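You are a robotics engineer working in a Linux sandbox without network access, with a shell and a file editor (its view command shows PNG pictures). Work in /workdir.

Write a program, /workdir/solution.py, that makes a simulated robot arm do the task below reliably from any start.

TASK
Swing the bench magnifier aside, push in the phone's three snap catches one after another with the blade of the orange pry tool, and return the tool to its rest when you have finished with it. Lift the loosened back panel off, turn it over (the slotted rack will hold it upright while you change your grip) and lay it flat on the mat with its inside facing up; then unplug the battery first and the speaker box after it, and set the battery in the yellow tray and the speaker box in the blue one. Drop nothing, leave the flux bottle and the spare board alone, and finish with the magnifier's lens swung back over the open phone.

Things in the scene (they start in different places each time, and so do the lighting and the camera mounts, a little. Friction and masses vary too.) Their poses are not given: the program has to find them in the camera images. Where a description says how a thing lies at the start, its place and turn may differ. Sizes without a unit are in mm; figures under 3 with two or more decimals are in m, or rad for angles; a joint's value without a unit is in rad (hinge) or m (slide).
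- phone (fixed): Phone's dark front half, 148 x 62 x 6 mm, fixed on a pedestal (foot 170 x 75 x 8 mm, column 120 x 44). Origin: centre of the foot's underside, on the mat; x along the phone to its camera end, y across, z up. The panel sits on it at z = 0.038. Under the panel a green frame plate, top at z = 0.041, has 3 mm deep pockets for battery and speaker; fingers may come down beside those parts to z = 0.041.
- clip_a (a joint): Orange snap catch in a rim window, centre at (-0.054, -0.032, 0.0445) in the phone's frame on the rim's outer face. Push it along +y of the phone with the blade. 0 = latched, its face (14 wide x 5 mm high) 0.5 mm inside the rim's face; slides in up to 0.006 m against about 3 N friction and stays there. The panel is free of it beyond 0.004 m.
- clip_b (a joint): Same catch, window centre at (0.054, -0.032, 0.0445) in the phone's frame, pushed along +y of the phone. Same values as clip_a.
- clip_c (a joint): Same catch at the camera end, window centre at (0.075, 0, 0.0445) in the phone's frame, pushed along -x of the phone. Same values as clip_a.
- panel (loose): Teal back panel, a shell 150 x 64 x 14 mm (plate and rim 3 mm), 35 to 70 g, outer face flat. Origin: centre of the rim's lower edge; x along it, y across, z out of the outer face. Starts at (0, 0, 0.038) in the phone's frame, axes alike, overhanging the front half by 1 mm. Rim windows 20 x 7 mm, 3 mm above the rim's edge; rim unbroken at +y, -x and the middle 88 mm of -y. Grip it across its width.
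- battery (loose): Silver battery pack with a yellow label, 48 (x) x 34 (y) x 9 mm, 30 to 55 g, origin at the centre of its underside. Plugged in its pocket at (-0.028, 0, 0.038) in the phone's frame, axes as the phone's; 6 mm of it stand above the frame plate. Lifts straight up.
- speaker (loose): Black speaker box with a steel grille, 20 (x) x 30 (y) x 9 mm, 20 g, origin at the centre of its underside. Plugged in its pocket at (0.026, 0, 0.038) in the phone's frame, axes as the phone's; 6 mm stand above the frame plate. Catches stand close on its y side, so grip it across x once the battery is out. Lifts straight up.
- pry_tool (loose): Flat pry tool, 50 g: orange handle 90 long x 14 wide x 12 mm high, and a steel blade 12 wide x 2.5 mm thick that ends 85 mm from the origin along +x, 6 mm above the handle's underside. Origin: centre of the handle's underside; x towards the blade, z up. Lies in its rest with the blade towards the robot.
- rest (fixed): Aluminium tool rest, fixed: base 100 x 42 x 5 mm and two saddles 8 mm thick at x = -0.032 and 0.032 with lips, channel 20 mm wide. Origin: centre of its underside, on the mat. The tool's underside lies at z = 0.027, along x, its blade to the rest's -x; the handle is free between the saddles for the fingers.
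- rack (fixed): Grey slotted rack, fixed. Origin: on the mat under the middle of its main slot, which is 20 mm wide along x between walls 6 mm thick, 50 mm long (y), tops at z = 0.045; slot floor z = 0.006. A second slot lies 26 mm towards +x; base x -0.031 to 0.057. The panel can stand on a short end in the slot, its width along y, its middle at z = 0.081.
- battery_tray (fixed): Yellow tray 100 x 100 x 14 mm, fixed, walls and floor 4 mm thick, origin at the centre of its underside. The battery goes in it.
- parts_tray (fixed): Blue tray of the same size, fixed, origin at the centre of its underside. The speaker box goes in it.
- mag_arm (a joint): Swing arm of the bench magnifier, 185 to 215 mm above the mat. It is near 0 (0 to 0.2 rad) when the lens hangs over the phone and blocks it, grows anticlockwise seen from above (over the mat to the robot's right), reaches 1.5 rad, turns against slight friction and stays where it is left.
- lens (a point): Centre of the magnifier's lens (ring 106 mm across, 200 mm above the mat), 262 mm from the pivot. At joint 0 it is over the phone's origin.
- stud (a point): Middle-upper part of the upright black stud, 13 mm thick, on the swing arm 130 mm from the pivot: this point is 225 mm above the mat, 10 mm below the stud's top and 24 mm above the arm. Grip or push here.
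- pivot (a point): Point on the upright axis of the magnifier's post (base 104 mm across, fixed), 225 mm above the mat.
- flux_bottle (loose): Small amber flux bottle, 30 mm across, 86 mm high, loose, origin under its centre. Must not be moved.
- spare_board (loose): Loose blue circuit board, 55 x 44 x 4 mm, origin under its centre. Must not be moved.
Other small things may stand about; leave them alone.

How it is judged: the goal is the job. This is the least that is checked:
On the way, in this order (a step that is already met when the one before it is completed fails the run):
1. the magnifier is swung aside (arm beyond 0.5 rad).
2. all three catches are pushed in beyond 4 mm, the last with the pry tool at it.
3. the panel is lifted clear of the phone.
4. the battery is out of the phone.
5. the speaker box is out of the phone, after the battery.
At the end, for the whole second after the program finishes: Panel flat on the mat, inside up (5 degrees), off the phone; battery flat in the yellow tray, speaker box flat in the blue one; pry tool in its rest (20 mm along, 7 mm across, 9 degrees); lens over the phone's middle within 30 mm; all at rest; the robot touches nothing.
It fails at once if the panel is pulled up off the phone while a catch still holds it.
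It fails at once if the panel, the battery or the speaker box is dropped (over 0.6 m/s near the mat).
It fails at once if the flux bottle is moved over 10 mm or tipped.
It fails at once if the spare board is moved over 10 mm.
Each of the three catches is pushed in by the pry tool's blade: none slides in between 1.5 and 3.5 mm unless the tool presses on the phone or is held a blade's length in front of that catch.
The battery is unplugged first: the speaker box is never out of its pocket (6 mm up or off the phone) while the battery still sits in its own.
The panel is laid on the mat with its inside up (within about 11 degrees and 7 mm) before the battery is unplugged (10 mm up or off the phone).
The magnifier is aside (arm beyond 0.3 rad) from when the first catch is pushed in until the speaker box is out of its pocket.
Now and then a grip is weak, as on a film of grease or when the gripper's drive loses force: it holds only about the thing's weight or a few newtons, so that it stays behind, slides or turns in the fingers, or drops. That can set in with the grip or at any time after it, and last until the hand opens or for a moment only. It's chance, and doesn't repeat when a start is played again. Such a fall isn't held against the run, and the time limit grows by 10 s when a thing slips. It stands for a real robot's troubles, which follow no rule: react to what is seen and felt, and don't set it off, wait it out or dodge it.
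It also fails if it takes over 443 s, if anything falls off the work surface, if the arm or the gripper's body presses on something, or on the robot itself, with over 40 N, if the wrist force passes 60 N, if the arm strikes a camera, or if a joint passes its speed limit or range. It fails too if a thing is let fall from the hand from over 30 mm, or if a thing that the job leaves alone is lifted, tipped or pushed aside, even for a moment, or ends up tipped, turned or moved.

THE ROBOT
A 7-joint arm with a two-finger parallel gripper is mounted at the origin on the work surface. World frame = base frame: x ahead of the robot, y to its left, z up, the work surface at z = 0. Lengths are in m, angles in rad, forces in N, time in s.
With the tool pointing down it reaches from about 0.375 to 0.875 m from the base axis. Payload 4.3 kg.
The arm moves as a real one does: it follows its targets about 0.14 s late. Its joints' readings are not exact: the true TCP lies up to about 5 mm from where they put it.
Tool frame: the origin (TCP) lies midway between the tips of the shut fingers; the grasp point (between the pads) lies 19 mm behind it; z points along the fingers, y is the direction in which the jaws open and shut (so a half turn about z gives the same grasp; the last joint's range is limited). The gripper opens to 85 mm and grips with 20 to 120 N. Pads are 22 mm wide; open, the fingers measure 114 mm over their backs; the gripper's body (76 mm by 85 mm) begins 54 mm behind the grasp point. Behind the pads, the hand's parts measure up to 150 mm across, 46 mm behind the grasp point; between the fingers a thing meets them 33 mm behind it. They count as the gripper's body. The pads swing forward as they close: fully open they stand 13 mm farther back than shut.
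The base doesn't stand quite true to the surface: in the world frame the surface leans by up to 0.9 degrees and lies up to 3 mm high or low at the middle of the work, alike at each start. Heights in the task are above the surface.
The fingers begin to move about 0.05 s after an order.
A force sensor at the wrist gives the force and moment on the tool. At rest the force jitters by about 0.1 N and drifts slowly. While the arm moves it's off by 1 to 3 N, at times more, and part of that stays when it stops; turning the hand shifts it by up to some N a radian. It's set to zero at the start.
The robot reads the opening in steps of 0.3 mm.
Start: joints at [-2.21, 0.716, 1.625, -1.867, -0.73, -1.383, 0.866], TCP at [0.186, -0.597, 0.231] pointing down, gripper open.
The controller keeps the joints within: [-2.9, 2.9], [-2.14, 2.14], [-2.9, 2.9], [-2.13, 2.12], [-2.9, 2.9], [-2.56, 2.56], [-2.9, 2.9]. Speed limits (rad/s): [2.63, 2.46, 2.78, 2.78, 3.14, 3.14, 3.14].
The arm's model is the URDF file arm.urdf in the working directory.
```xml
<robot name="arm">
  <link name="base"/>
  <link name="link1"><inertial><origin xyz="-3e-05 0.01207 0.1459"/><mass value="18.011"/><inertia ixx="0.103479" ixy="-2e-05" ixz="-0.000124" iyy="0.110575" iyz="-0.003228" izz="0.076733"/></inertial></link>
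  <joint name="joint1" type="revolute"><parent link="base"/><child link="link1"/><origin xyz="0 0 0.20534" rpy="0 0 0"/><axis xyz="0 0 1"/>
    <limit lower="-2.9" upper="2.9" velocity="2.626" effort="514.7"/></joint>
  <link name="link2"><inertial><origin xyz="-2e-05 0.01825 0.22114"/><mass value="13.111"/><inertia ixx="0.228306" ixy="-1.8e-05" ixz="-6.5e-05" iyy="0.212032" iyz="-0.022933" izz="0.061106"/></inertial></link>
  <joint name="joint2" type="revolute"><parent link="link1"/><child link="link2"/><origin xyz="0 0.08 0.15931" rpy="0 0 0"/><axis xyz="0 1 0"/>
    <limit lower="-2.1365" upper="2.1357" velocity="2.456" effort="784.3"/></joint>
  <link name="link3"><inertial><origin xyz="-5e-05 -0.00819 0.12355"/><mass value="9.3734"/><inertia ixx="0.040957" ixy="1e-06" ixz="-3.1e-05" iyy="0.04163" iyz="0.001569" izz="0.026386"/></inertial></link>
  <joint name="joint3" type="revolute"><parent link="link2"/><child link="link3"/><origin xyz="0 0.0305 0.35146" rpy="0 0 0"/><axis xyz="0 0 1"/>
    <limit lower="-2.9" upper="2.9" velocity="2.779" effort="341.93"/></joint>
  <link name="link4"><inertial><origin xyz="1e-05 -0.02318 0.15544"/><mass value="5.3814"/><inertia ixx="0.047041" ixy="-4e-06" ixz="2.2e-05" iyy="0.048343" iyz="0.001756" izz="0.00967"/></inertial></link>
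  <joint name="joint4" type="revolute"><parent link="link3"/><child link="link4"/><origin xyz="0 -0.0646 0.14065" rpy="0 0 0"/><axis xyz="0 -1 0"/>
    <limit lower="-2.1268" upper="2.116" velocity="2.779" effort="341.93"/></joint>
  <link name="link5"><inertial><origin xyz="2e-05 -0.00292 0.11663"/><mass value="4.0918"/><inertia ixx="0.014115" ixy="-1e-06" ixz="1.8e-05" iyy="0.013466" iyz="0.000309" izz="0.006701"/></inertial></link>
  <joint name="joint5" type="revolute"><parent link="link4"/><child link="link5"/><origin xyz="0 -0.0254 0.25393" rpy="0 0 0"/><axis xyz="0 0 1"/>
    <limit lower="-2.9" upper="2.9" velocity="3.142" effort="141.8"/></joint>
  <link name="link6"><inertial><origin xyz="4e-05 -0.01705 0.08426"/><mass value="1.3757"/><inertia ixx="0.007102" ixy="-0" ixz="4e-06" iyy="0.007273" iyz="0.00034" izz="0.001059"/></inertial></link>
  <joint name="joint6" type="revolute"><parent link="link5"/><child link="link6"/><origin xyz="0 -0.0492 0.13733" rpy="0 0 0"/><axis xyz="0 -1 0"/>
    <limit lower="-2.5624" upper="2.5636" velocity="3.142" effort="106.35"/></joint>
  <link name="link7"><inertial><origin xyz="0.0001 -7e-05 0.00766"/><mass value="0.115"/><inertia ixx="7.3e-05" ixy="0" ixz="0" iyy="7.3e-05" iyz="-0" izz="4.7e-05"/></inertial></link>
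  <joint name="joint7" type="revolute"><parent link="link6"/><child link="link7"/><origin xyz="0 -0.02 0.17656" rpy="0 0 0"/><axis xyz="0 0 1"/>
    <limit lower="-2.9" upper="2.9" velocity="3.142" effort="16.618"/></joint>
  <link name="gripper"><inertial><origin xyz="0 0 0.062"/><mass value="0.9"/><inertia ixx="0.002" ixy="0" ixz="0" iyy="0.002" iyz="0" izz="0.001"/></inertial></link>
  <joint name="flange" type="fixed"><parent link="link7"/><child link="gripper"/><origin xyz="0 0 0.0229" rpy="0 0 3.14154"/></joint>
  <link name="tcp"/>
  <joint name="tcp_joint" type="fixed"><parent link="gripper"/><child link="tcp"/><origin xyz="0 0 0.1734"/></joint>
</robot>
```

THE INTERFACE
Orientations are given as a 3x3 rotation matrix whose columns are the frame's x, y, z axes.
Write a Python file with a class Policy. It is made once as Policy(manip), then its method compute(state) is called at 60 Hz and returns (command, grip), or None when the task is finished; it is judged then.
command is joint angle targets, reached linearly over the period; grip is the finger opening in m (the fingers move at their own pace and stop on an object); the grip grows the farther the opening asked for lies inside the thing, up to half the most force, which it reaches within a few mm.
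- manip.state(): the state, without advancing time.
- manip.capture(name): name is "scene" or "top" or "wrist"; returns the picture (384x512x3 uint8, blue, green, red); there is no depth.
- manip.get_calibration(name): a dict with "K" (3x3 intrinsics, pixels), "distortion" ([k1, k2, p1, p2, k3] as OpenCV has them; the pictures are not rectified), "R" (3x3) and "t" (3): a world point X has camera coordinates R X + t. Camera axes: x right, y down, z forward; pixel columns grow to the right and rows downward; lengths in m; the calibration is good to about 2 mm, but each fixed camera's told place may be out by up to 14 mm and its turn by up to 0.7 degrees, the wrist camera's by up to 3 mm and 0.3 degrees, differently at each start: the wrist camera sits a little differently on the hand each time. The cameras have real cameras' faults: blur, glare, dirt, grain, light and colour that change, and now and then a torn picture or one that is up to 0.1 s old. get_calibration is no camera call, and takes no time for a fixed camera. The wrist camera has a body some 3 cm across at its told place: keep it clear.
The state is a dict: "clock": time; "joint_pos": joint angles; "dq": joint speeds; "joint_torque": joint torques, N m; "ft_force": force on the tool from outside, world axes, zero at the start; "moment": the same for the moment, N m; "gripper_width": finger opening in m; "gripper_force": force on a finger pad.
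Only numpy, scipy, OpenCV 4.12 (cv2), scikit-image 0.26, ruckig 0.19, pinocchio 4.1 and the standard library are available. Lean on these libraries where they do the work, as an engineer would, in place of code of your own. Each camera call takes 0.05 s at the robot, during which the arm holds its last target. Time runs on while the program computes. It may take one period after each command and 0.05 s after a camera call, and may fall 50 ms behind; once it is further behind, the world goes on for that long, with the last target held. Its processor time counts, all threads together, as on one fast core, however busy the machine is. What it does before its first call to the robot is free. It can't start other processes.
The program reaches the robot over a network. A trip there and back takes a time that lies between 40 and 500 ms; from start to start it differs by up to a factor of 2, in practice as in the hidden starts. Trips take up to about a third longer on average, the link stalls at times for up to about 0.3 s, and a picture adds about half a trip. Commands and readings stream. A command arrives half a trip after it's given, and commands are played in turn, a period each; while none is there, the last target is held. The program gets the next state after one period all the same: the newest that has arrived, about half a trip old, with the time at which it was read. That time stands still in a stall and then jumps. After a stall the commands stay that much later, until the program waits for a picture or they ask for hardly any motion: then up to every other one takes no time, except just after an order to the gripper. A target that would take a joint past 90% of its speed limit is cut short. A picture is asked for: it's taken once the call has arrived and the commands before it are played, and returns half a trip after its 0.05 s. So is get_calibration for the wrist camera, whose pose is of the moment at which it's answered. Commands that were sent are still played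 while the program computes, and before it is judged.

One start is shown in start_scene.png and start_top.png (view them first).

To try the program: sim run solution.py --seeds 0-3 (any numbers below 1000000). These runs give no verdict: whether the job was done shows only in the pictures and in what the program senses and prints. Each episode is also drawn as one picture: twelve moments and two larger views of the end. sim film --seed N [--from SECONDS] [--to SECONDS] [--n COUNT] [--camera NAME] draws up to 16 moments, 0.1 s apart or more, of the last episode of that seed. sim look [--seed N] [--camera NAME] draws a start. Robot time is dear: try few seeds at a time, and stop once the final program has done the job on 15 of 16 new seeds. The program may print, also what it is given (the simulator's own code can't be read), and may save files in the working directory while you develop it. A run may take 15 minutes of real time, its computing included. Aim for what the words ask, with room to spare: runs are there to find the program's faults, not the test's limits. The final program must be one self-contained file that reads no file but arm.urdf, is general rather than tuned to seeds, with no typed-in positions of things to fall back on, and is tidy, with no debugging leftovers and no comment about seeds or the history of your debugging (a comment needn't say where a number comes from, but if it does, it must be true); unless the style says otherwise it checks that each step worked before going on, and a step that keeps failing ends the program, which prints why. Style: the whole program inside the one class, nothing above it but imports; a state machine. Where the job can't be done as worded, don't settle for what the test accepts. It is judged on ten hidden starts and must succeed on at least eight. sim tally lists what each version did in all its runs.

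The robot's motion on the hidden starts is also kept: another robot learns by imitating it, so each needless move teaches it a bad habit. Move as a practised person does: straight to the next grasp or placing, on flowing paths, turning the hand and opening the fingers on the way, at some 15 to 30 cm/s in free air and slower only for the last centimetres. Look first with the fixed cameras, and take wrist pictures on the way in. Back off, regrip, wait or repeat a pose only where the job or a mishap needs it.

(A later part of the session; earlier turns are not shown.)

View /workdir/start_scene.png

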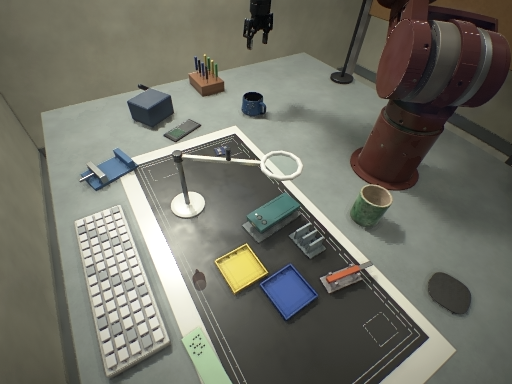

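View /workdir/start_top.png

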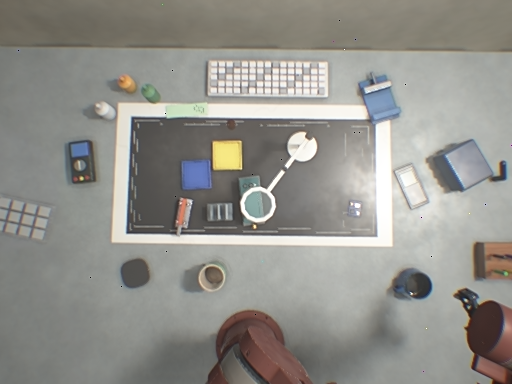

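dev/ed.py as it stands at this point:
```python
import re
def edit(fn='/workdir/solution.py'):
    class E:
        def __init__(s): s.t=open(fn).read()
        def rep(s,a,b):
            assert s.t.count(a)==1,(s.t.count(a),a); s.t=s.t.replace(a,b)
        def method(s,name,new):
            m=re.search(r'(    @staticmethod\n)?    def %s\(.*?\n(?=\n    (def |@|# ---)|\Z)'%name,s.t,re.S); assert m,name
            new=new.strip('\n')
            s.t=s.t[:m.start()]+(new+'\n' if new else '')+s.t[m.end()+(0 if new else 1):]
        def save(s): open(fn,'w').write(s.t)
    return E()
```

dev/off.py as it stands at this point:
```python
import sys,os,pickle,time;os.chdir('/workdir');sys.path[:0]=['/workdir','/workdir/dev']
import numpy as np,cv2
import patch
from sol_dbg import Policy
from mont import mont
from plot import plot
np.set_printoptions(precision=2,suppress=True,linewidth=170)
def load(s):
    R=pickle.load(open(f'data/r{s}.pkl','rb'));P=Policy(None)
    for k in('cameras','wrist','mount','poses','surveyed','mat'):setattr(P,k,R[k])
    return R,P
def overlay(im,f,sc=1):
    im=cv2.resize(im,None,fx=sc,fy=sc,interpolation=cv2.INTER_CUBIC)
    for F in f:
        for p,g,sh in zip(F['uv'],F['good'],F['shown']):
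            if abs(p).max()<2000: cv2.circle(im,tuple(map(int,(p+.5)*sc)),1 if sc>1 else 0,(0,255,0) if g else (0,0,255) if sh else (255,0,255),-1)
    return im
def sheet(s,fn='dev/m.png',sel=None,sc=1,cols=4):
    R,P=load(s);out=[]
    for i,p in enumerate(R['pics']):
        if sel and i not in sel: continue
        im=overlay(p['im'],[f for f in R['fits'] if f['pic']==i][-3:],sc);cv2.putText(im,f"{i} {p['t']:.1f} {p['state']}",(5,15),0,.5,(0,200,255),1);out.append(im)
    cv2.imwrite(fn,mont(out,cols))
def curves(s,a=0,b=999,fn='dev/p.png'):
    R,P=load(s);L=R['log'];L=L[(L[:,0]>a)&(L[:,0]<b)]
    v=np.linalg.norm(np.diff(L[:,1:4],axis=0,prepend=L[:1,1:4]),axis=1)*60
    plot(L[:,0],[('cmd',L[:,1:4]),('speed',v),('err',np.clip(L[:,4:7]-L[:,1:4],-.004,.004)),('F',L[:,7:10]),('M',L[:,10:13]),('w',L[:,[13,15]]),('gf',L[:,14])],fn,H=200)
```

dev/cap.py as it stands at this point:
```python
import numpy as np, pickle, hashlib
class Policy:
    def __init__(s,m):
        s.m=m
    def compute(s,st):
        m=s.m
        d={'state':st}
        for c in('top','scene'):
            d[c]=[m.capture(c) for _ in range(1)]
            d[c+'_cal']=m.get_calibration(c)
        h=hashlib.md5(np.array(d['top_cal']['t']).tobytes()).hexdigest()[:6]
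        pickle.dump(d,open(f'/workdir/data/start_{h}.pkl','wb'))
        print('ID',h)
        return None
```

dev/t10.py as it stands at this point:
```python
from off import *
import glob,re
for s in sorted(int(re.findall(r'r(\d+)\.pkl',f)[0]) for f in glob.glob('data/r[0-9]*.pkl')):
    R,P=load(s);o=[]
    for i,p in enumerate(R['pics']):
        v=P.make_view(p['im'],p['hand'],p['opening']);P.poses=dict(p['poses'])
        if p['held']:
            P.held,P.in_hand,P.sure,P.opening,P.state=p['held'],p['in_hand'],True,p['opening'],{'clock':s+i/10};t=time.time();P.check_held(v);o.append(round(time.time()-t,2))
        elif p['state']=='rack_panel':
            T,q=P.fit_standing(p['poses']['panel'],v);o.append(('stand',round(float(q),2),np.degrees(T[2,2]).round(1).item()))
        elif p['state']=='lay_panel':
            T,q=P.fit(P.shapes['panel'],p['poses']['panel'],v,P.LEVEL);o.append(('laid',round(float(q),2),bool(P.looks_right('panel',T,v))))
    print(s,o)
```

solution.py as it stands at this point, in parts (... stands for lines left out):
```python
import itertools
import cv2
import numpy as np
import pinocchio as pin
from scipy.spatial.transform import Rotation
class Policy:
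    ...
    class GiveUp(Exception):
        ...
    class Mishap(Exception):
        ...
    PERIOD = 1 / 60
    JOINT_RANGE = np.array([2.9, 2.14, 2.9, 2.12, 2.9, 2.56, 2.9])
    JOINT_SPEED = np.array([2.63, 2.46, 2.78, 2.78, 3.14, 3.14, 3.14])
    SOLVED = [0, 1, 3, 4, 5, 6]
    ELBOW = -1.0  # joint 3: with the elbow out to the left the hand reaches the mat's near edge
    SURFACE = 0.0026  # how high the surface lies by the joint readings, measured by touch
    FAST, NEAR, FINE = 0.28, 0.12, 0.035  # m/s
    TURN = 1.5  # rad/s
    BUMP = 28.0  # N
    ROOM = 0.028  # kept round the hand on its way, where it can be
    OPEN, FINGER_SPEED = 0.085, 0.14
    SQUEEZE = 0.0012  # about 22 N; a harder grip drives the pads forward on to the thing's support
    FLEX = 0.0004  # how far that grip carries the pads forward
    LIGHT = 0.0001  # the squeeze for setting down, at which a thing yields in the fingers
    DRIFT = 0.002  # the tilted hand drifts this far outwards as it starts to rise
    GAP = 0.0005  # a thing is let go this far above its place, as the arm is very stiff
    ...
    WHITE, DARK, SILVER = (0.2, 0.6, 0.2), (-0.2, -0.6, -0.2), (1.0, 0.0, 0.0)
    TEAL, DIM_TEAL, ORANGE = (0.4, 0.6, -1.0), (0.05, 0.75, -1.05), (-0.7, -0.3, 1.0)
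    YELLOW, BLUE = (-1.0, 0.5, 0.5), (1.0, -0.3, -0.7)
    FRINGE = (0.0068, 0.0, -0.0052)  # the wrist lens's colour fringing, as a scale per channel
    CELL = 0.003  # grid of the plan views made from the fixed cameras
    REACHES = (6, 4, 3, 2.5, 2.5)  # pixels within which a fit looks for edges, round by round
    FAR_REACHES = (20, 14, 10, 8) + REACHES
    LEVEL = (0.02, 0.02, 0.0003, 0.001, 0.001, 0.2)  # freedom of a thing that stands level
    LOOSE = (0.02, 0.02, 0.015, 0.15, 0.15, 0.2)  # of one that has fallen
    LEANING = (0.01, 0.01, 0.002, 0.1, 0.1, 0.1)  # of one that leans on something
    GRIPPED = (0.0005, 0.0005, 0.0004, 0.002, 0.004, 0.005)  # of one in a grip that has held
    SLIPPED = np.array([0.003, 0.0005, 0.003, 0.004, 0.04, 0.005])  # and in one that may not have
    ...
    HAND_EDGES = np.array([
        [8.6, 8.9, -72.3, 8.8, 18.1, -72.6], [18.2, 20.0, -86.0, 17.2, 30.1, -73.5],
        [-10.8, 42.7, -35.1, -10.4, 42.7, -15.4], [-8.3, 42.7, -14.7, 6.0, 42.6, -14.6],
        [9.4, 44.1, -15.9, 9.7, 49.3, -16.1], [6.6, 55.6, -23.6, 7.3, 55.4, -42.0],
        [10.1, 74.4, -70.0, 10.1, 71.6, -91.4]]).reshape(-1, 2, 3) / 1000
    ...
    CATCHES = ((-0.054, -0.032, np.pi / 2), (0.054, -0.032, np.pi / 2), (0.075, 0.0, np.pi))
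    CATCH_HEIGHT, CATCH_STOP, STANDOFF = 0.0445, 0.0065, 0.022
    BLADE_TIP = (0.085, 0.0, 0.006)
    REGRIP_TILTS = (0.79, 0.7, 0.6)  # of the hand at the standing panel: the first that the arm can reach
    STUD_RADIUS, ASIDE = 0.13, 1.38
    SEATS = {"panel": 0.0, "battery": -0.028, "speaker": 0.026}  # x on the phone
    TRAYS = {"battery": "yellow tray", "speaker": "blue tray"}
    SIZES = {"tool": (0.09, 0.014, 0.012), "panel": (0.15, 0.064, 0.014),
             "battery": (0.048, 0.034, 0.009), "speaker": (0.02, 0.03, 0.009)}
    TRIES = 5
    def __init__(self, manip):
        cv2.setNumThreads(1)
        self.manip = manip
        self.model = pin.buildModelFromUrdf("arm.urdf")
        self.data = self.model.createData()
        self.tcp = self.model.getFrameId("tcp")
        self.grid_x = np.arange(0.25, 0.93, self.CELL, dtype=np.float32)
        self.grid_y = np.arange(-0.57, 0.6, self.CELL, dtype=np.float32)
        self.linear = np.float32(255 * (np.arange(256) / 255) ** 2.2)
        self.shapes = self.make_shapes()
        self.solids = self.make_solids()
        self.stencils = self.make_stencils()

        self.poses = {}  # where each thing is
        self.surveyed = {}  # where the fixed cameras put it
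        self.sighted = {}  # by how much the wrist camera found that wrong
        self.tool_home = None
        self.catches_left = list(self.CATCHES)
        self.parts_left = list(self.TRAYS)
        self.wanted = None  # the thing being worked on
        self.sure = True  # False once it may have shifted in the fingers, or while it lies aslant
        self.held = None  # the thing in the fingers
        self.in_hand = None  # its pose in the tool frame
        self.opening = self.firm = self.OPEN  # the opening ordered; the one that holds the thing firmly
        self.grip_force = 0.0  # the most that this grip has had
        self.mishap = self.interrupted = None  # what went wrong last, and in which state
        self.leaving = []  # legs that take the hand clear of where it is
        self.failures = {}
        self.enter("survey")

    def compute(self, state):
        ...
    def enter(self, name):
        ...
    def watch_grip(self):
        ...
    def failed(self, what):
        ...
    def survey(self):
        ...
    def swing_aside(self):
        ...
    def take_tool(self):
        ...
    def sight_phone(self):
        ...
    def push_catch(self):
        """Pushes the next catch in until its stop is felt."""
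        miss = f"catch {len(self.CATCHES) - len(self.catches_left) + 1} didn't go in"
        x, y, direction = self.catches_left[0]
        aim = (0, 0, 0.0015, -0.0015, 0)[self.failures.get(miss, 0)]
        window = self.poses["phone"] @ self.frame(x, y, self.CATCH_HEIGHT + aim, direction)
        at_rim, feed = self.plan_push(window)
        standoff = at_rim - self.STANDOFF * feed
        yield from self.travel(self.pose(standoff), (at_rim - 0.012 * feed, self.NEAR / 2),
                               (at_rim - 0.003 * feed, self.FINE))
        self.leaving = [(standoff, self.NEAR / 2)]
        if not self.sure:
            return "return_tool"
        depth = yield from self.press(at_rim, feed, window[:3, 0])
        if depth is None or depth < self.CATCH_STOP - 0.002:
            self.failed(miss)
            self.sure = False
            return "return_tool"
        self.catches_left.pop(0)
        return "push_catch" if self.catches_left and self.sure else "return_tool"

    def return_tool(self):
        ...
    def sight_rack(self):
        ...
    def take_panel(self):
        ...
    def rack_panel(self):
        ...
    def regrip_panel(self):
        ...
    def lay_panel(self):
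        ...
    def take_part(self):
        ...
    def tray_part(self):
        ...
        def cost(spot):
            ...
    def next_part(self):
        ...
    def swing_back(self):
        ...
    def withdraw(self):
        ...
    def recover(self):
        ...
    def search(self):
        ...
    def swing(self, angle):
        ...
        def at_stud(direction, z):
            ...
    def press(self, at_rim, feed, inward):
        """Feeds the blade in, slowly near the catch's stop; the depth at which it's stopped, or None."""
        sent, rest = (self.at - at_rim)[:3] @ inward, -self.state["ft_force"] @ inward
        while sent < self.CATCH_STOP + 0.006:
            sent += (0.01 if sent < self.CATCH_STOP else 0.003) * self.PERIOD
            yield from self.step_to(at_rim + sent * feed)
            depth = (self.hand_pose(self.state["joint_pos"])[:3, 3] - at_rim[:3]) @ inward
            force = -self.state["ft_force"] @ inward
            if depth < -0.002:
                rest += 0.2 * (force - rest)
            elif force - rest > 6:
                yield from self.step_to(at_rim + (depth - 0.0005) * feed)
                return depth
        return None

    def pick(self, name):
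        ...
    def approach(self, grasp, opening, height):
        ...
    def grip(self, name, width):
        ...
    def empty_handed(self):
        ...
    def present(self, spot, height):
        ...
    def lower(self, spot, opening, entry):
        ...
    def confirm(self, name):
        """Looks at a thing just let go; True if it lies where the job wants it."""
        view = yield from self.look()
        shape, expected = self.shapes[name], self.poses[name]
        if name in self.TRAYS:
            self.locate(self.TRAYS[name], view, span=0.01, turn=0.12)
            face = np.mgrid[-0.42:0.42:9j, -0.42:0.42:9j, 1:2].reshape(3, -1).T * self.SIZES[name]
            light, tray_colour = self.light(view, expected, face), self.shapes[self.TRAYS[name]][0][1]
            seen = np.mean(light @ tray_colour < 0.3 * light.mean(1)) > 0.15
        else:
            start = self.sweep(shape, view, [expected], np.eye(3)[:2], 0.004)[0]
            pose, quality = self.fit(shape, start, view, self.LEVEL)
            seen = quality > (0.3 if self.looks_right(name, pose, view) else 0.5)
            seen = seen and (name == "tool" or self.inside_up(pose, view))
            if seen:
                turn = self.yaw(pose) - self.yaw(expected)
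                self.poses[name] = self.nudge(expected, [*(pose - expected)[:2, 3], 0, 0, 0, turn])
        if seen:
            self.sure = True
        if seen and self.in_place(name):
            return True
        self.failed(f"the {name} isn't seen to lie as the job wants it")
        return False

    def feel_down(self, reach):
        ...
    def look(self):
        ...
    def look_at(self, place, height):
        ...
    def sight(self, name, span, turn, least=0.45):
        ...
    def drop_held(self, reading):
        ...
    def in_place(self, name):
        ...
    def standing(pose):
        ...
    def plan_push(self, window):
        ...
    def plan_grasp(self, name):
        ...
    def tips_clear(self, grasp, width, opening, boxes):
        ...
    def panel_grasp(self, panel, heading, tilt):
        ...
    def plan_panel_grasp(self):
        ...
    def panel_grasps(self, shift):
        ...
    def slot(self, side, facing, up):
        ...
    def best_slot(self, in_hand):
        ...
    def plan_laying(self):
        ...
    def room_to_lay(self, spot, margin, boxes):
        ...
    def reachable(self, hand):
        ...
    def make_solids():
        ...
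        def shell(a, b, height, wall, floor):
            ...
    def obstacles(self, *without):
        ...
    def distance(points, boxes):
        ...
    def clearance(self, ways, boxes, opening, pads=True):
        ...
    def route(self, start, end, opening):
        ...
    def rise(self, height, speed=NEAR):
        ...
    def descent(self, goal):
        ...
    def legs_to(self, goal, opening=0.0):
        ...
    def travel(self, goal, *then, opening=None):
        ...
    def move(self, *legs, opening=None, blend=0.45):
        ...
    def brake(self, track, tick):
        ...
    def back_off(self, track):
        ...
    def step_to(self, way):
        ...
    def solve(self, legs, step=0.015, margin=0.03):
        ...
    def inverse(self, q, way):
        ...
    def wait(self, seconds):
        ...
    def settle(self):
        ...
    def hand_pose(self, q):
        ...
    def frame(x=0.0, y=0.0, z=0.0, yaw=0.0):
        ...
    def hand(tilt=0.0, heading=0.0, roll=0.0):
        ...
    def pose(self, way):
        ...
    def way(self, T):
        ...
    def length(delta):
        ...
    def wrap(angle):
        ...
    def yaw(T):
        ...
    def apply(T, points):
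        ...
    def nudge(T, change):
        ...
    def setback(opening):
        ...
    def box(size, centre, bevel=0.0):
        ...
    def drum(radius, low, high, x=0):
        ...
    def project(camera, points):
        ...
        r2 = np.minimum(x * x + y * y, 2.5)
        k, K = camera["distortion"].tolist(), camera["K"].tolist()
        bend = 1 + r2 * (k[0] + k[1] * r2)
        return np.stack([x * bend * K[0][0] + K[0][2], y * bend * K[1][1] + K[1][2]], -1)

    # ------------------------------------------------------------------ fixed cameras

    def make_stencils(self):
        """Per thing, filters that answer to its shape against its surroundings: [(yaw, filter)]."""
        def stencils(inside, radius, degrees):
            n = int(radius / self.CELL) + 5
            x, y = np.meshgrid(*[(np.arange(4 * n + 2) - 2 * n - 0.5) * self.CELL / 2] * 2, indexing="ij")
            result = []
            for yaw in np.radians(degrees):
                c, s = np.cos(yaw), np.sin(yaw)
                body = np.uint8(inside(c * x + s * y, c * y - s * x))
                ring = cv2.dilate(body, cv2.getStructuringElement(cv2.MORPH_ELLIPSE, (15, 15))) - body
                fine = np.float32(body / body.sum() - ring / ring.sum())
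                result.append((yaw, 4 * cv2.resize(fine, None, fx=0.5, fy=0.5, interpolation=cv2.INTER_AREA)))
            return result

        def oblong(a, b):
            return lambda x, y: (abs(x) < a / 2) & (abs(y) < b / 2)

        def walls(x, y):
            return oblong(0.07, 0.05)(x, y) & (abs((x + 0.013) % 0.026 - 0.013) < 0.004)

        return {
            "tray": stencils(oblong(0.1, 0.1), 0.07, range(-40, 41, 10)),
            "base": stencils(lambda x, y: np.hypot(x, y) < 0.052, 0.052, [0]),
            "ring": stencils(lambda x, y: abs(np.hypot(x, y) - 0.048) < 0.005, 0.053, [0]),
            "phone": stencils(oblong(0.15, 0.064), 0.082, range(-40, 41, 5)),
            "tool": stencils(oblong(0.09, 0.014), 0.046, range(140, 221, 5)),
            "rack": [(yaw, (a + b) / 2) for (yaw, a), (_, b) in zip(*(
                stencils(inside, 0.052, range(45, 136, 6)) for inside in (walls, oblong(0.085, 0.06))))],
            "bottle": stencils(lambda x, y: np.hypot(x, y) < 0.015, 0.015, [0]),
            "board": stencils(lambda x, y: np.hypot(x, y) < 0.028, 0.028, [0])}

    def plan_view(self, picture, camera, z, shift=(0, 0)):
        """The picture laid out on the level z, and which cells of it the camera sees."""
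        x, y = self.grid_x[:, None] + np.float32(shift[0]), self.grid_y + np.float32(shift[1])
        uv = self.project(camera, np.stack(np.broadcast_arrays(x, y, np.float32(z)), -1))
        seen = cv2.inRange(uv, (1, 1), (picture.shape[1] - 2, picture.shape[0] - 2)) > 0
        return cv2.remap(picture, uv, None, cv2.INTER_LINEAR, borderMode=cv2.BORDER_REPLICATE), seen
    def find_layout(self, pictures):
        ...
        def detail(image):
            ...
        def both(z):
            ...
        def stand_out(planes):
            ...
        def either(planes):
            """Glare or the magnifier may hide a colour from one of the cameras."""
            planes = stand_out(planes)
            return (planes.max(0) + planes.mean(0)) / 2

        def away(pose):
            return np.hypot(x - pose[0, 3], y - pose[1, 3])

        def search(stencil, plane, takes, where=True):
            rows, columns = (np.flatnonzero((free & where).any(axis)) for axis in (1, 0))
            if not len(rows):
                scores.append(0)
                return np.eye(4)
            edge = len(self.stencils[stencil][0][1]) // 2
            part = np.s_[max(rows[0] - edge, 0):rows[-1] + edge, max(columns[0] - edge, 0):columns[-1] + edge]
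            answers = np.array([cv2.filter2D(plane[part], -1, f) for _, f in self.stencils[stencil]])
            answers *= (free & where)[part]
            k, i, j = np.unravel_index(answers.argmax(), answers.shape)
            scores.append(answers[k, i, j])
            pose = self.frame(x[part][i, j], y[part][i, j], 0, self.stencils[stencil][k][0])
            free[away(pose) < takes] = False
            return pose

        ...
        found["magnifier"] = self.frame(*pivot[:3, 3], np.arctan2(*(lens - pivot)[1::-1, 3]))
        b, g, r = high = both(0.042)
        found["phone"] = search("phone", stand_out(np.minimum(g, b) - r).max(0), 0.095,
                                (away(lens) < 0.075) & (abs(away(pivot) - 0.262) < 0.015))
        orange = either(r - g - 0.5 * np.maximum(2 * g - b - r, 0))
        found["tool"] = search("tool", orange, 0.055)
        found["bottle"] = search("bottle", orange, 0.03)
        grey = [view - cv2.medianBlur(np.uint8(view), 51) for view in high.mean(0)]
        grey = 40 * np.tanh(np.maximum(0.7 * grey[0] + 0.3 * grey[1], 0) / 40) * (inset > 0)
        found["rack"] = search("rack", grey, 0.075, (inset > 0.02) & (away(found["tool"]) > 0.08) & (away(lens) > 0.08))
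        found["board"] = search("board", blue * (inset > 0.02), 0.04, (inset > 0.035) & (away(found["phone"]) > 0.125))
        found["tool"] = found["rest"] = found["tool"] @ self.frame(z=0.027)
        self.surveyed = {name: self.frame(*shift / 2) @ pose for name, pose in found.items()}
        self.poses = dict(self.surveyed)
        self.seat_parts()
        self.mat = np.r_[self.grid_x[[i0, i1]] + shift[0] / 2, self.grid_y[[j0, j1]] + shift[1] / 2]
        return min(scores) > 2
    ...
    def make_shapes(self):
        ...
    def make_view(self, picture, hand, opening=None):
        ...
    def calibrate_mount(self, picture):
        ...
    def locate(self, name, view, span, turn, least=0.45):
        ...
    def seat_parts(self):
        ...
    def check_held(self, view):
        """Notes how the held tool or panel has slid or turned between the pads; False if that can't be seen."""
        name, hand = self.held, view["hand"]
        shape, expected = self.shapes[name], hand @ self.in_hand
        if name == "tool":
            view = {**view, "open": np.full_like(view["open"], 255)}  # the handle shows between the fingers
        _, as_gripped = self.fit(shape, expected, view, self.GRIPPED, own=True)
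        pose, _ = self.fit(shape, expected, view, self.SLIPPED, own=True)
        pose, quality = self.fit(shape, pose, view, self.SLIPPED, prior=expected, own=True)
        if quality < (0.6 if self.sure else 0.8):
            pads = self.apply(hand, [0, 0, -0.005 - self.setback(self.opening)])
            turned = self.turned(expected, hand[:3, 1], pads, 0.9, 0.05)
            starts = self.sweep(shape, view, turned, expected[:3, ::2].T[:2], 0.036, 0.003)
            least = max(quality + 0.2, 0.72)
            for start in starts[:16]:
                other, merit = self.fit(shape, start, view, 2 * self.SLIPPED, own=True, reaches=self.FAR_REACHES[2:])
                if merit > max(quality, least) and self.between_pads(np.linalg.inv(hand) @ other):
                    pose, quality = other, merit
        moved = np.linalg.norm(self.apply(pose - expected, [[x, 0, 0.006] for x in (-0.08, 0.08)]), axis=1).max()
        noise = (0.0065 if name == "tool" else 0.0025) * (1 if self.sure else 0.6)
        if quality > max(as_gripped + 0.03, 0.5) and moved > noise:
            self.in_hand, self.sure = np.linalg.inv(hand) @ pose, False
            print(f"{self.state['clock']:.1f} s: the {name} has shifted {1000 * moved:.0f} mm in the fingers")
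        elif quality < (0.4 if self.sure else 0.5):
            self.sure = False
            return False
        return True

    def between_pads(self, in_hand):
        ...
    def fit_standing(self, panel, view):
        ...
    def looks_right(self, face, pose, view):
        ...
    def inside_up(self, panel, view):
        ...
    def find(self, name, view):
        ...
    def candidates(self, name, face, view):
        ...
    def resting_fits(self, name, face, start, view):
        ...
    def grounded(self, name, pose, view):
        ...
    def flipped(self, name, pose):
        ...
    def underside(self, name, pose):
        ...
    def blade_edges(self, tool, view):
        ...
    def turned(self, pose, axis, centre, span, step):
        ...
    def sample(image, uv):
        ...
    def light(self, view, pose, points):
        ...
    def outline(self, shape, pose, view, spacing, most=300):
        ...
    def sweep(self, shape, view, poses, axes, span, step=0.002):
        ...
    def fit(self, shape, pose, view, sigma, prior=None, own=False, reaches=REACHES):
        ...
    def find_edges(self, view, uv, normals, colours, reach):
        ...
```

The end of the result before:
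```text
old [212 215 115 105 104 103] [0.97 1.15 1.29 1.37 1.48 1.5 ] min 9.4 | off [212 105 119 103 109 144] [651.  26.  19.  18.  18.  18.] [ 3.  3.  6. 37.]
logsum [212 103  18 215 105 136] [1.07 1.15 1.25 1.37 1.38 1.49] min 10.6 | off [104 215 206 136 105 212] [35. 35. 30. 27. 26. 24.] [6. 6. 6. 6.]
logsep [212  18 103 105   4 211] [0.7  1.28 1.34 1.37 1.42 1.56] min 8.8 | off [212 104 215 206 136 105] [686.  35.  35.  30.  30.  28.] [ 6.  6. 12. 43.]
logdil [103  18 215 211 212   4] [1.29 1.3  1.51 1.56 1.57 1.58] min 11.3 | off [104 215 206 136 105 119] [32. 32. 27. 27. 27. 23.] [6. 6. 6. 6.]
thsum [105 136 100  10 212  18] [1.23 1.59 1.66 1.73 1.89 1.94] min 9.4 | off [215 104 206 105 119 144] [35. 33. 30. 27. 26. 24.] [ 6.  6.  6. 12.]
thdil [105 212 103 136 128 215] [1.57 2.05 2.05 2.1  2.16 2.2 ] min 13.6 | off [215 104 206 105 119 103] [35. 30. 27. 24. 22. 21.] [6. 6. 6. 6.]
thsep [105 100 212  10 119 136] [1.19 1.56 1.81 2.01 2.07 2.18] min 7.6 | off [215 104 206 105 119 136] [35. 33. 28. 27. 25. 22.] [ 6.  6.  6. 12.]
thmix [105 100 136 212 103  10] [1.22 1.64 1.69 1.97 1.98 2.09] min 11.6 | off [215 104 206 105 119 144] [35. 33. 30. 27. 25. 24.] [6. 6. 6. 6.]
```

```bash
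cd /workdir/dev; export OMP_NUM_THREADS=1; python - <<'EOF'
from ed import edit
e=edit()
e.method('make_stencils','''
    def make_stencils(self):
        """Per thing, filters that answer to its parts against their surroundings: [(yaw, filters)]."""
        def stencils(parts, radius, degrees):
            n = int(radius / self.CELL) + 5
            x, y = np.meshgrid(*[(np.arange(4 * n + 2) - 2 * n - 0.5) * self.CELL / 2] * 2, indexing="ij")

            def stencil(inside, yaw):
                c, s = np.cos(yaw), np.sin(yaw)
                body = np.uint8(inside(c * x + s * y, c * y - s * x))
                ring = cv2.dilate(body, cv2.getStructuringElement(cv2.MORPH_ELLIPSE, (15, 15))) - body
                fine = np.float32(body / body.sum() - ring / ring.sum())
                return 4 * cv2.resize(fine, None, fx=0.5, fy=0.5, interpolation=cv2.INTER_AREA)

            return [(yaw, [stencil(part, yaw) for part in parts]) for yaw in np.radians(degrees)]

        def oblong(a, b, middle=0.0):
            return lambda x, y: (abs(x - middle) < a / 2) & (abs(y) < b / 2)

        def disc(radius, hole=-1.0):
            return lambda x, y: (np.hypot(x, y) < radius) & (np.hypot(x, y) > hole)

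        return {
            "tray": stencils([oblong(0.1, 0.1)], 0.07, range(-40, 41, 10)),
            "base": stencils([disc(0.052)], 0.052, [0]),
            "ring": stencils([disc(0.053, 0.043)], 0.053, [0]),
            "phone": stencils([oblong(0.15, 0.064)], 0.082, range(-40, 41, 5)),
            "tool": stencils([oblong(0.09, 0.014)], 0.046, range(140, 221, 5)),
            "rack": stencils([oblong(0.008, 0.05, x) for x in (-0.026, 0, 0.026)], 0.04, range(45, 136, 6)),
            "bottle": stencils([disc(0.015)], 0.015, [0]),
            "board": stencils([disc(0.028)], 0.028, [0])}
''')
e.rep('''        def search(stencil, plane, takes, where=True):
''','''        def answer(plane, filters):
            """That of the weakest part; of two views side by side in a plane, the second may lie a cell off."""
            weakest = np.min([cv2.filter2D(plane, -1, f) for f in filters], 0).clip(0)
            return weakest if plane.ndim == 2 else weakest[..., 0] + cv2.dilate(weakest[..., 1], None)

        def search(stencil, plane, takes, where=True):
''')
e.rep('''            edge = len(self.stencils[stencil][0][1]) // 2
''','''            edge = len(self.stencils[stencil][0][1][0]) // 2
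''')
e.rep('''            answers = np.array([cv2.filter2D(plane[part], -1, f) for _, f in self.stencils[stencil]])
''','''            answers = np.array([answer(plane[part], filters) for _, filters in self.stencils[stencil]])
''')
e.rep('''        grey = [view - cv2.medianBlur(np.uint8(view), 51) for view in high.mean(0)]
        grey = 40 * np.tanh(np.maximum(0.7 * grey[0] + 0.3 * grey[1], 0) / 40) * (inset > 0)
        found["rack"] = search("rack", grey, 0.075, (inset > 0.02) & (away(found["tool"]) > 0.08) & (away(lens) > 0.08))
''','''        ridges = cv2.morphologyEx(cv2.merge(list(high.mean(0))), cv2.MORPH_TOPHAT, np.ones((7, 7)))
        found["rack"] = search("rack", 20 * np.tanh(ridges / 20), 0.075,
                               (inset > 0.02) & (away(found["tool"]) > 0.08) & (away(lens) > 0.08))
''')
e.rep('''"""That of the weakest part; of two views side by side in a plane, the second may lie a cell off."""''','''"""The weakest part's answer; summed if the plane has a channel per camera, give or take a cell."""''')
# press
e.rep('''        sent, rest = (self.at - at_rim)[:3] @ inward, -self.state["ft_force"] @ inward
        while sent < self.CATCH_STOP + 0.006:
''','''        sent = depth = (self.at - at_rim)[:3] @ inward
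        rest = -self.state["ft_force"] @ inward
        while depth < self.CATCH_STOP + 0.0055:
''')
e.rep('depth < self.CATCH_STOP - 0.002:','depth < self.CATCH_STOP - 0.001:')
# slides
e.rep('''        pose, _ = self.fit(shape, expected, view, self.SLIPPED, own=True)
        pose, quality = self.fit(shape, pose, view, self.SLIPPED, prior=expected, own=True)
''','''        slid = self.sweep(shape, view, [expected], expected[:3, :1].T, 0.03, 0.001)[0]
        likely = slid if self.fit(shape, slid, view, self.GRIPPED, own=True)[1] > as_gripped + 0.05 else expected
        pose, _ = self.fit(shape, likely, view, self.SLIPPED, own=True)
        pose, quality = self.fit(shape, pose, view, self.SLIPPED, prior=likely, own=True)
''')
e.rep('''np.eye(3)[:2], 0.004)[0]
''','''np.eye(3)[:2], 0.004 if self.sure else 0.016)[0]
''')
e.save()
EOF
cat > t22.py <<'EOF'
from off import *
import glob,re
for s in sorted(int(re.findall(r'r(\d+)\.pkl',f)[0]) for f in glob.glob('data/r[0-9]*.pkl')):
    R,P=load(s)
    for i,p in enumerate(R['pics']):
        if not p['held']:continue
        v=P.make_view(p['im'],p['hand'],p['opening']);P.poses=dict(p['poses']);o=[]
        for d,sure in((0,True),(0,False),(.006,False),(.012,False),(.02,False),(.012,True)):
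            P.held,P.in_hand,P.sure,P.opening,P.state=p['held'],p['in_hand']@P.frame(d),sure,p['opening'],{'clock':0}
            so=sys.stdout;sys.stdout=open('/dev/null','w');ok=P.check_held(v);sys.stdout=so
            e=(P.apply(np.linalg.inv(p['in_hand'])@P.in_hand,[.08,0,.006])-[.08,0,.006])*1e3
            o.append(f"{'' if ok else '!'}{e[0]:5.1f},{e[2]:5.1f} |")
        print(p['held'],s,i,*o)
EOF
python t22.py | sort -s -k1,1
```

```bash
cd /workdir; sim run dev/cap.py --seeds 300-359 > dev/cap2.log; python - <<'EOF'
import re,os
t=open('/workdir/dev/cap2.log').read()
n=0
for b in re.split(r'\n(?=seed \d+:)',t):
    m=re.match(r'seed (\d+):.*?ID (\w+)',b,re.S)
    if m: os.replace(f'/workdir/data/start_{m[2]}.pkl',f'/workdir/data/s{m[1]}.pkl');n+=1
print(n)
EOF
head -4 dev/cap2.log
```

```text
panel 0 7   0.0,  0.0 |   0.0,  0.0 | -23.1,  2.6 |  -5.9,  0.7 |  -5.9,  0.7 |  -5.9,  0.7 |
panel 1 7   0.0,  0.0 |   0.0,  0.0 |   0.5,  0.9 |   0.5,  0.9 |   0.5,  0.9 |   0.5,  0.9 |
panel 2 7   0.0, -0.0 |   0.0, -0.0 |   0.8,  0.9 |   0.8,  0.9 |   0.8,  0.9 |   0.8,  0.9 |
panel 3 7   0.0, -0.0 |   0.0, -0.0 |   0.3,  0.9 |   0.3,  0.9 |   0.3,  0.9 |   0.3,  0.9 |
panel 4 7   0.0, -0.0 |   0.0, -0.0 |  -0.2,  1.3 |  -0.2,  1.3 |  -0.2,  1.3 |  -0.2,  1.3 |
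panel 5 7   0.0,  0.0 |   0.9,  1.3 |   0.9,  1.3 |   0.9,  1.3 |   0.9,  1.4 |   0.9,  1.3 |
panel 6 7   0.0, -0.0 |   0.0, -0.0 |   0.5,  0.8 |   0.5,  0.8 |   0.5,  0.8 |   0.5,  0.8 |
panel 7 7   0.0,  0.0 |   0.0,  0.0 |   0.6,  1.4 |   0.6,  1.4 |   0.6,  1.4 |   0.6,  1.4 |
panel 9 18   0.0, -0.0 |   0.1, -1.7 |   0.3, -1.6 |   0.3, -1.6 |   0.3, -1.6 |   0.3, -1.6 |
panel 9 19   0.0,  0.0 |   0.0,  0.0 |   0.2,  0.3 |   0.2,  0.3 |   0.2,  0.3 |   0.2,  0.3 |
panel 10 9   0.0,  0.0 |   0.0,  0.0 |   0.2,  0.9 |   0.2,  0.9 |   0.2,  0.9 |   0.2,  0.9 |
panel 13 11 ! -0.0,  0.0 | ! -0.0,  0.0 | !  6.0,  0.0 | ! 12.0,  0.0 | ! 20.0,  0.0 | ! 12.0,  0.0 |
panel 13 14  -5.7,-25.1 |  -5.7,-25.1 |  20.2, -0.3 |  -5.7,-25.1 |  -5.7,-25.1 |  -5.7,-25.1 |
panel 13 15  -5.7,-42.6 |  -5.7,-42.6 | !  6.0,  0.0 | ! 12.0,  0.0 |  -4.7,-43.0 | ! 12.0,  0.0 |
panel 18 7   0.0, -0.0 |   0.0, -0.0 |   0.1,  0.8 |   0.1,  0.8 |   0.1,  0.8 |   0.1,  0.8 |
panel 101 7   0.0,  0.0 |   0.0,  0.0 |   0.1,  0.6 |   0.1,  0.6 |   0.1,  0.6 |   0.1,  0.6 |
panel 110 10   0.0,  0.0 |   0.8,  1.3 |   0.8,  1.3 |   0.8,  1.3 |   0.8,  1.3 |   0.8,  1.3 |
panel 116 7   0.0, -0.0 |   0.0, -0.0 |   0.1,  0.8 |   0.1,  0.8 |   0.1,  0.8 |   0.1,  0.8 |
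panel 118 9   0.0,  0.0 |   0.0,  0.0 |   1.6,  0.8 |   1.6,  0.8 |   1.6,  0.8 |   1.6,  0.8 |
panel 118 10   0.0,  0.0 |   0.0,  0.0 |   1.4,  0.9 |   1.4,  0.9 |   1.4,  0.9 |   1.4,  0.9 |
panel 119 7   0.0,  0.0 |   0.0,  0.0 |   0.6,  0.7 |   0.6,  0.7 |   0.6,  0.7 |   0.6,  0.7 |
panel 124 7   0.0,  0.0 |   0.0,  0.0 | -16.3, -0.2 | -16.3, -0.2 | ! 20.0,  0.0 | -16.3, -0.2 |
panel 126 7  -0.0, -0.0 |  -0.0, -0.0 |   0.1,  0.5 |   0.1,  0.5 |   0.1,  0.5 |   0.1,  0.5 |
panel 129 7   0.0, -0.0 |   0.0, -0.0 |   0.3,  0.5 |   0.3,  0.5 |   0.3,  0.5 |   0.3,  0.5 |
panel 134 16   0.0,  0.0 |   0.0,  0.0 |   0.5,  0.8 |   0.5,  0.8 |   0.5,  0.8 |   0.5,  0.8 |
panel 143 8   0.0,  0.0 |  -1.4,  1.5 |  -1.8,  1.3 |  -1.8,  1.3 |  -1.8,  1.3 |  -1.8,  1.3 |
panel 206 7   0.0,  0.0 |   0.0,  0.0 |   0.1,  0.2 |   0.1,  0.2 |   0.1,  0.2 |   0.1,  0.2 |
panel 211 8  -0.0,  0.0 |  -0.0,  0.0 |   0.6,  0.7 |   0.7,  0.8 |   0.6,  0.7 |   0.7,  0.8 |
panel 215 7   0.0,  0.0 |   0.0,  0.0 |  -0.0,  0.4 |  -0.0,  0.4 |  -0.0,  0.4 |  -0.0,  0.4 |
tool 0 4   0.0,  0.0 |   0.0,  0.0 |  -0.5, -2.4 |  -0.5, -2.4 |  -0.5, -2.4 |  -0.5, -2.4 |
tool 1 4   0.0,  0.0 |   0.0,  0.0 |   1.3, -2.0 |   1.3, -2.0 |   1.3, -2.0 |   1.3, -2.0 |
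tool 2 4   0.0, -0.0 |   0.0, -0.0 |   6.0, -0.0 |   2.3,  0.5 |   2.3,  0.5 |   2.3,  0.5 |
tool 3 4  -0.0, -0.0 |  -0.0, -0.0 |   0.8, -2.1 |   0.8, -2.1 |   0.8, -2.1 |   0.8, -2.1 |
tool 4 4   0.0,  0.0 |   0.0,  0.0 |  -0.8, -0.1 |  -0.8, -0.1 |  -0.9, -0.1 |  -0.8, -0.1 |
tool 5 4   0.0,  0.0 |   0.0,  0.0 |   0.7, -2.0 |   0.7, -2.0 |   0.7, -2.0 |   0.7, -2.0 |
tool 6 4  -0.0,  0.0 |  -0.0,  0.0 |   0.1, -0.5 |   0.1, -0.5 |   0.1, -0.5 |   0.1, -0.5 |
tool 7 4   0.0,  0.0 |   0.0,  0.0 |   0.9, -2.7 |   0.9, -2.7 |   1.0, -2.8 |   0.9, -2.7 |
tool 8 4   0.0,  0.0 |   0.0,  0.0 |  -0.7,  0.6 |  -0.7,  0.6 |  -0.7,  0.6 |  -0.7,  0.6 |
tool 9 5  -0.0,  0.0 |   2.7, -4.9 |   2.7, -4.9 |   2.7, -4.9 |   2.7, -4.9 |   2.7, -4.9 |
tool 9 6   0.0,  0.0 |   0.0,  0.0 |   0.8,  1.4 |   0.8,  1.4 |   0.9,  1.6 |   0.8,  1.4 |
tool 9 7   0.0,  0.0 |   0.0,  0.0 |   0.7,  2.3 |   0.1,  2.5 |   0.1,  2.5 |   0.1,  2.5 |
tool 9 9   0.0,  0.0 |   0.0,  0.0 |  -2.5, -1.4 |  -2.5, -1.4 |  -2.5, -1.4 |  -2.5, -1.4 |
tool 9 10   0.0,  0.0 |   0.0,  0.0 |   0.8,  1.1 |   0.8,  1.1 |   0.8,  1.1 |   0.8,  1.1 |
tool 9 11   0.0,  0.0 |   0.0,  0.0 |   0.1,  1.9 |  -0.0,  1.9 |   0.1,  1.9 |  -0.0,  1.9 |
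tool 9 13   0.0,  0.0 |   0.0,  0.0 |   1.0, -3.5 |   1.0, -3.5 |   1.0, -3.5 |   1.0, -3.5 |
tool 10 4  -0.0,  0.0 |  -0.0,  0.0 |   0.6, -1.7 |   0.6, -1.7 |   0.6, -1.7 |   0.6, -1.7 |
tool 13 4  -0.0,  0.0 |  -0.0,  0.0 |  -8.6,  2.7 |  -8.5,  2.7 |  -8.6,  2.7 |  -8.5,  2.7 |
tool 13 5  -0.0,  0.0 |  -0.0,  0.0 |  -1.0, -7.0 |  -1.0, -7.0 |  -0.9, -7.1 |  -1.0, -7.0 |
tool 13 6  -0.0,  0.0 |   1.5, -4.0 |   1.5, -4.0 |   1.5, -4.0 |   1.5, -4.0 |   1.5, -4.0 |
tool 13 8   0.0,  0.0 |   0.0,  0.0 |  -0.0, -2.5 |  -0.1, -2.4 |  -0.1, -2.4 |  -0.1, -2.4 |
tool 18 4   0.0,  0.0 |   0.0,  0.0 |   0.4, -2.0 |   0.4, -2.0 |   0.4, -2.0 |   0.4, -2.0 |
tool 101 4  -0.0,  0.0 |  -0.0,  0.0 |  -0.5,  0.2 |  -0.6,  0.2 |  -0.5,  0.2 |  -0.6,  0.2 |
tool 110 4  -0.2, -8.3 |  -0.2, -8.3 |  -7.2,  1.9 |  -7.2,  1.9 |  -7.2,  1.9 |  -7.2,  1.9 |
tool 110 5  -0.2, -8.6 |  -0.2, -8.6 |  -0.3, -8.6 |  -0.3, -8.6 |  -0.3, -8.6 |  -0.3, -8.6 |
tool 110 7  -0.0,  0.0 |  -0.0,  0.0 |  -1.7,  0.2 |  -1.8,  0.2 |  -1.8,  0.2 |  -1.8,  0.2 |
tool 116 4   0.0,  0.0 |   0.0,  0.0 |   1.3, -1.9 |   1.3, -1.9 |   1.3, -1.9 |   1.3, -1.9 |
tool 118 4  -0.0,  0.0 |  -0.0,  0.0 |   0.4, -2.3 |   0.4, -2.3 |   0.4, -2.3 |   0.4, -2.3 |
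tool 119 4   0.0,  0.0 |   0.0,  0.0 |  -0.8,  0.5 |  -0.8,  0.5 |  -0.8,  0.5 |  -0.8,  0.5 |
tool 124 4   0.0,  0.0 |   0.0,  0.0 |  -1.1, -0.4 |  -1.1, -0.4 |  -1.1, -0.4 |  -1.1, -0.4 |
tool 126 4   0.0,  0.0 |   0.0,  0.0 |  -1.7, -2.1 |  -1.7, -2.1 |  -1.7, -2.1 |  -1.7, -2.1 |
tool 129 4   0.0,  0.0 |   0.0,  0.0 |  -0.8,  0.6 |  -0.8,  0.6 |  -0.8,  0.6 |  -0.8,  0.6 |
tool 134 9  -0.0,  0.0 |  -0.0,  0.0 |  -1.7,  1.7 |  -1.7,  1.7 |  -1.7,  1.7 |  -1.7,  1.7 |
tool 134 10  -0.0,  0.0 |  -0.0,  0.0 |  -0.3,  2.8 |  -0.3,  2.8 |  -0.3,  2.8 |  -0.3,  2.8 |
tool 134 11  -0.0,  0.0 |  -0.0,  0.0 |   0.2,  1.0 |   0.2,  1.1 |   0.2,  1.1 |   0.2,  1.1 |
tool 134 13  -0.0,  0.0 |  -0.0,  0.0 |  -2.5,  2.2 |  -2.5,  2.2 |  -2.5,  2.2 |  -2.5,  2.2 |
tool 143 5   0.0,  0.0 |   0.0,  0.0 |  -2.4,  1.8 |  -2.4,  1.8 |  -2.4,  1.8 |  -2.4,  1.8 |
tool 206 4   0.0,  0.0 |   0.0,  0.0 |   1.0, -2.3 |   1.1, -2.3 |   1.0, -2.3 |   1.1, -2.3 |
tool 211 5   0.0, -0.0 |   0.0, -0.0 |   0.4, -1.2 |   0.4, -1.2 |   0.4, -1.2 |   0.4, -1.2 |
tool 212 4   0.0,  0.0 |   0.0,  0.0 |   1.0, -2.1 |   1.0, -2.1 |   1.0, -2.1 |   1.0, -2.1 |
tool 215 4   0.0,  0.0 |   0.0,  0.0 |   1.3, -1.2 |   1.3, -1.2 |   1.3, -1.3 |   1.3, -1.2 |
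```

```text
60
seed 300: ran (2.1 s)
  peaks (forces smoothed over 0.04 s; joint_speed as a share of its limit): {'wrist_N': 0.05, 'joint_speed': 0.0}
  printed:
    ID 540ace
```

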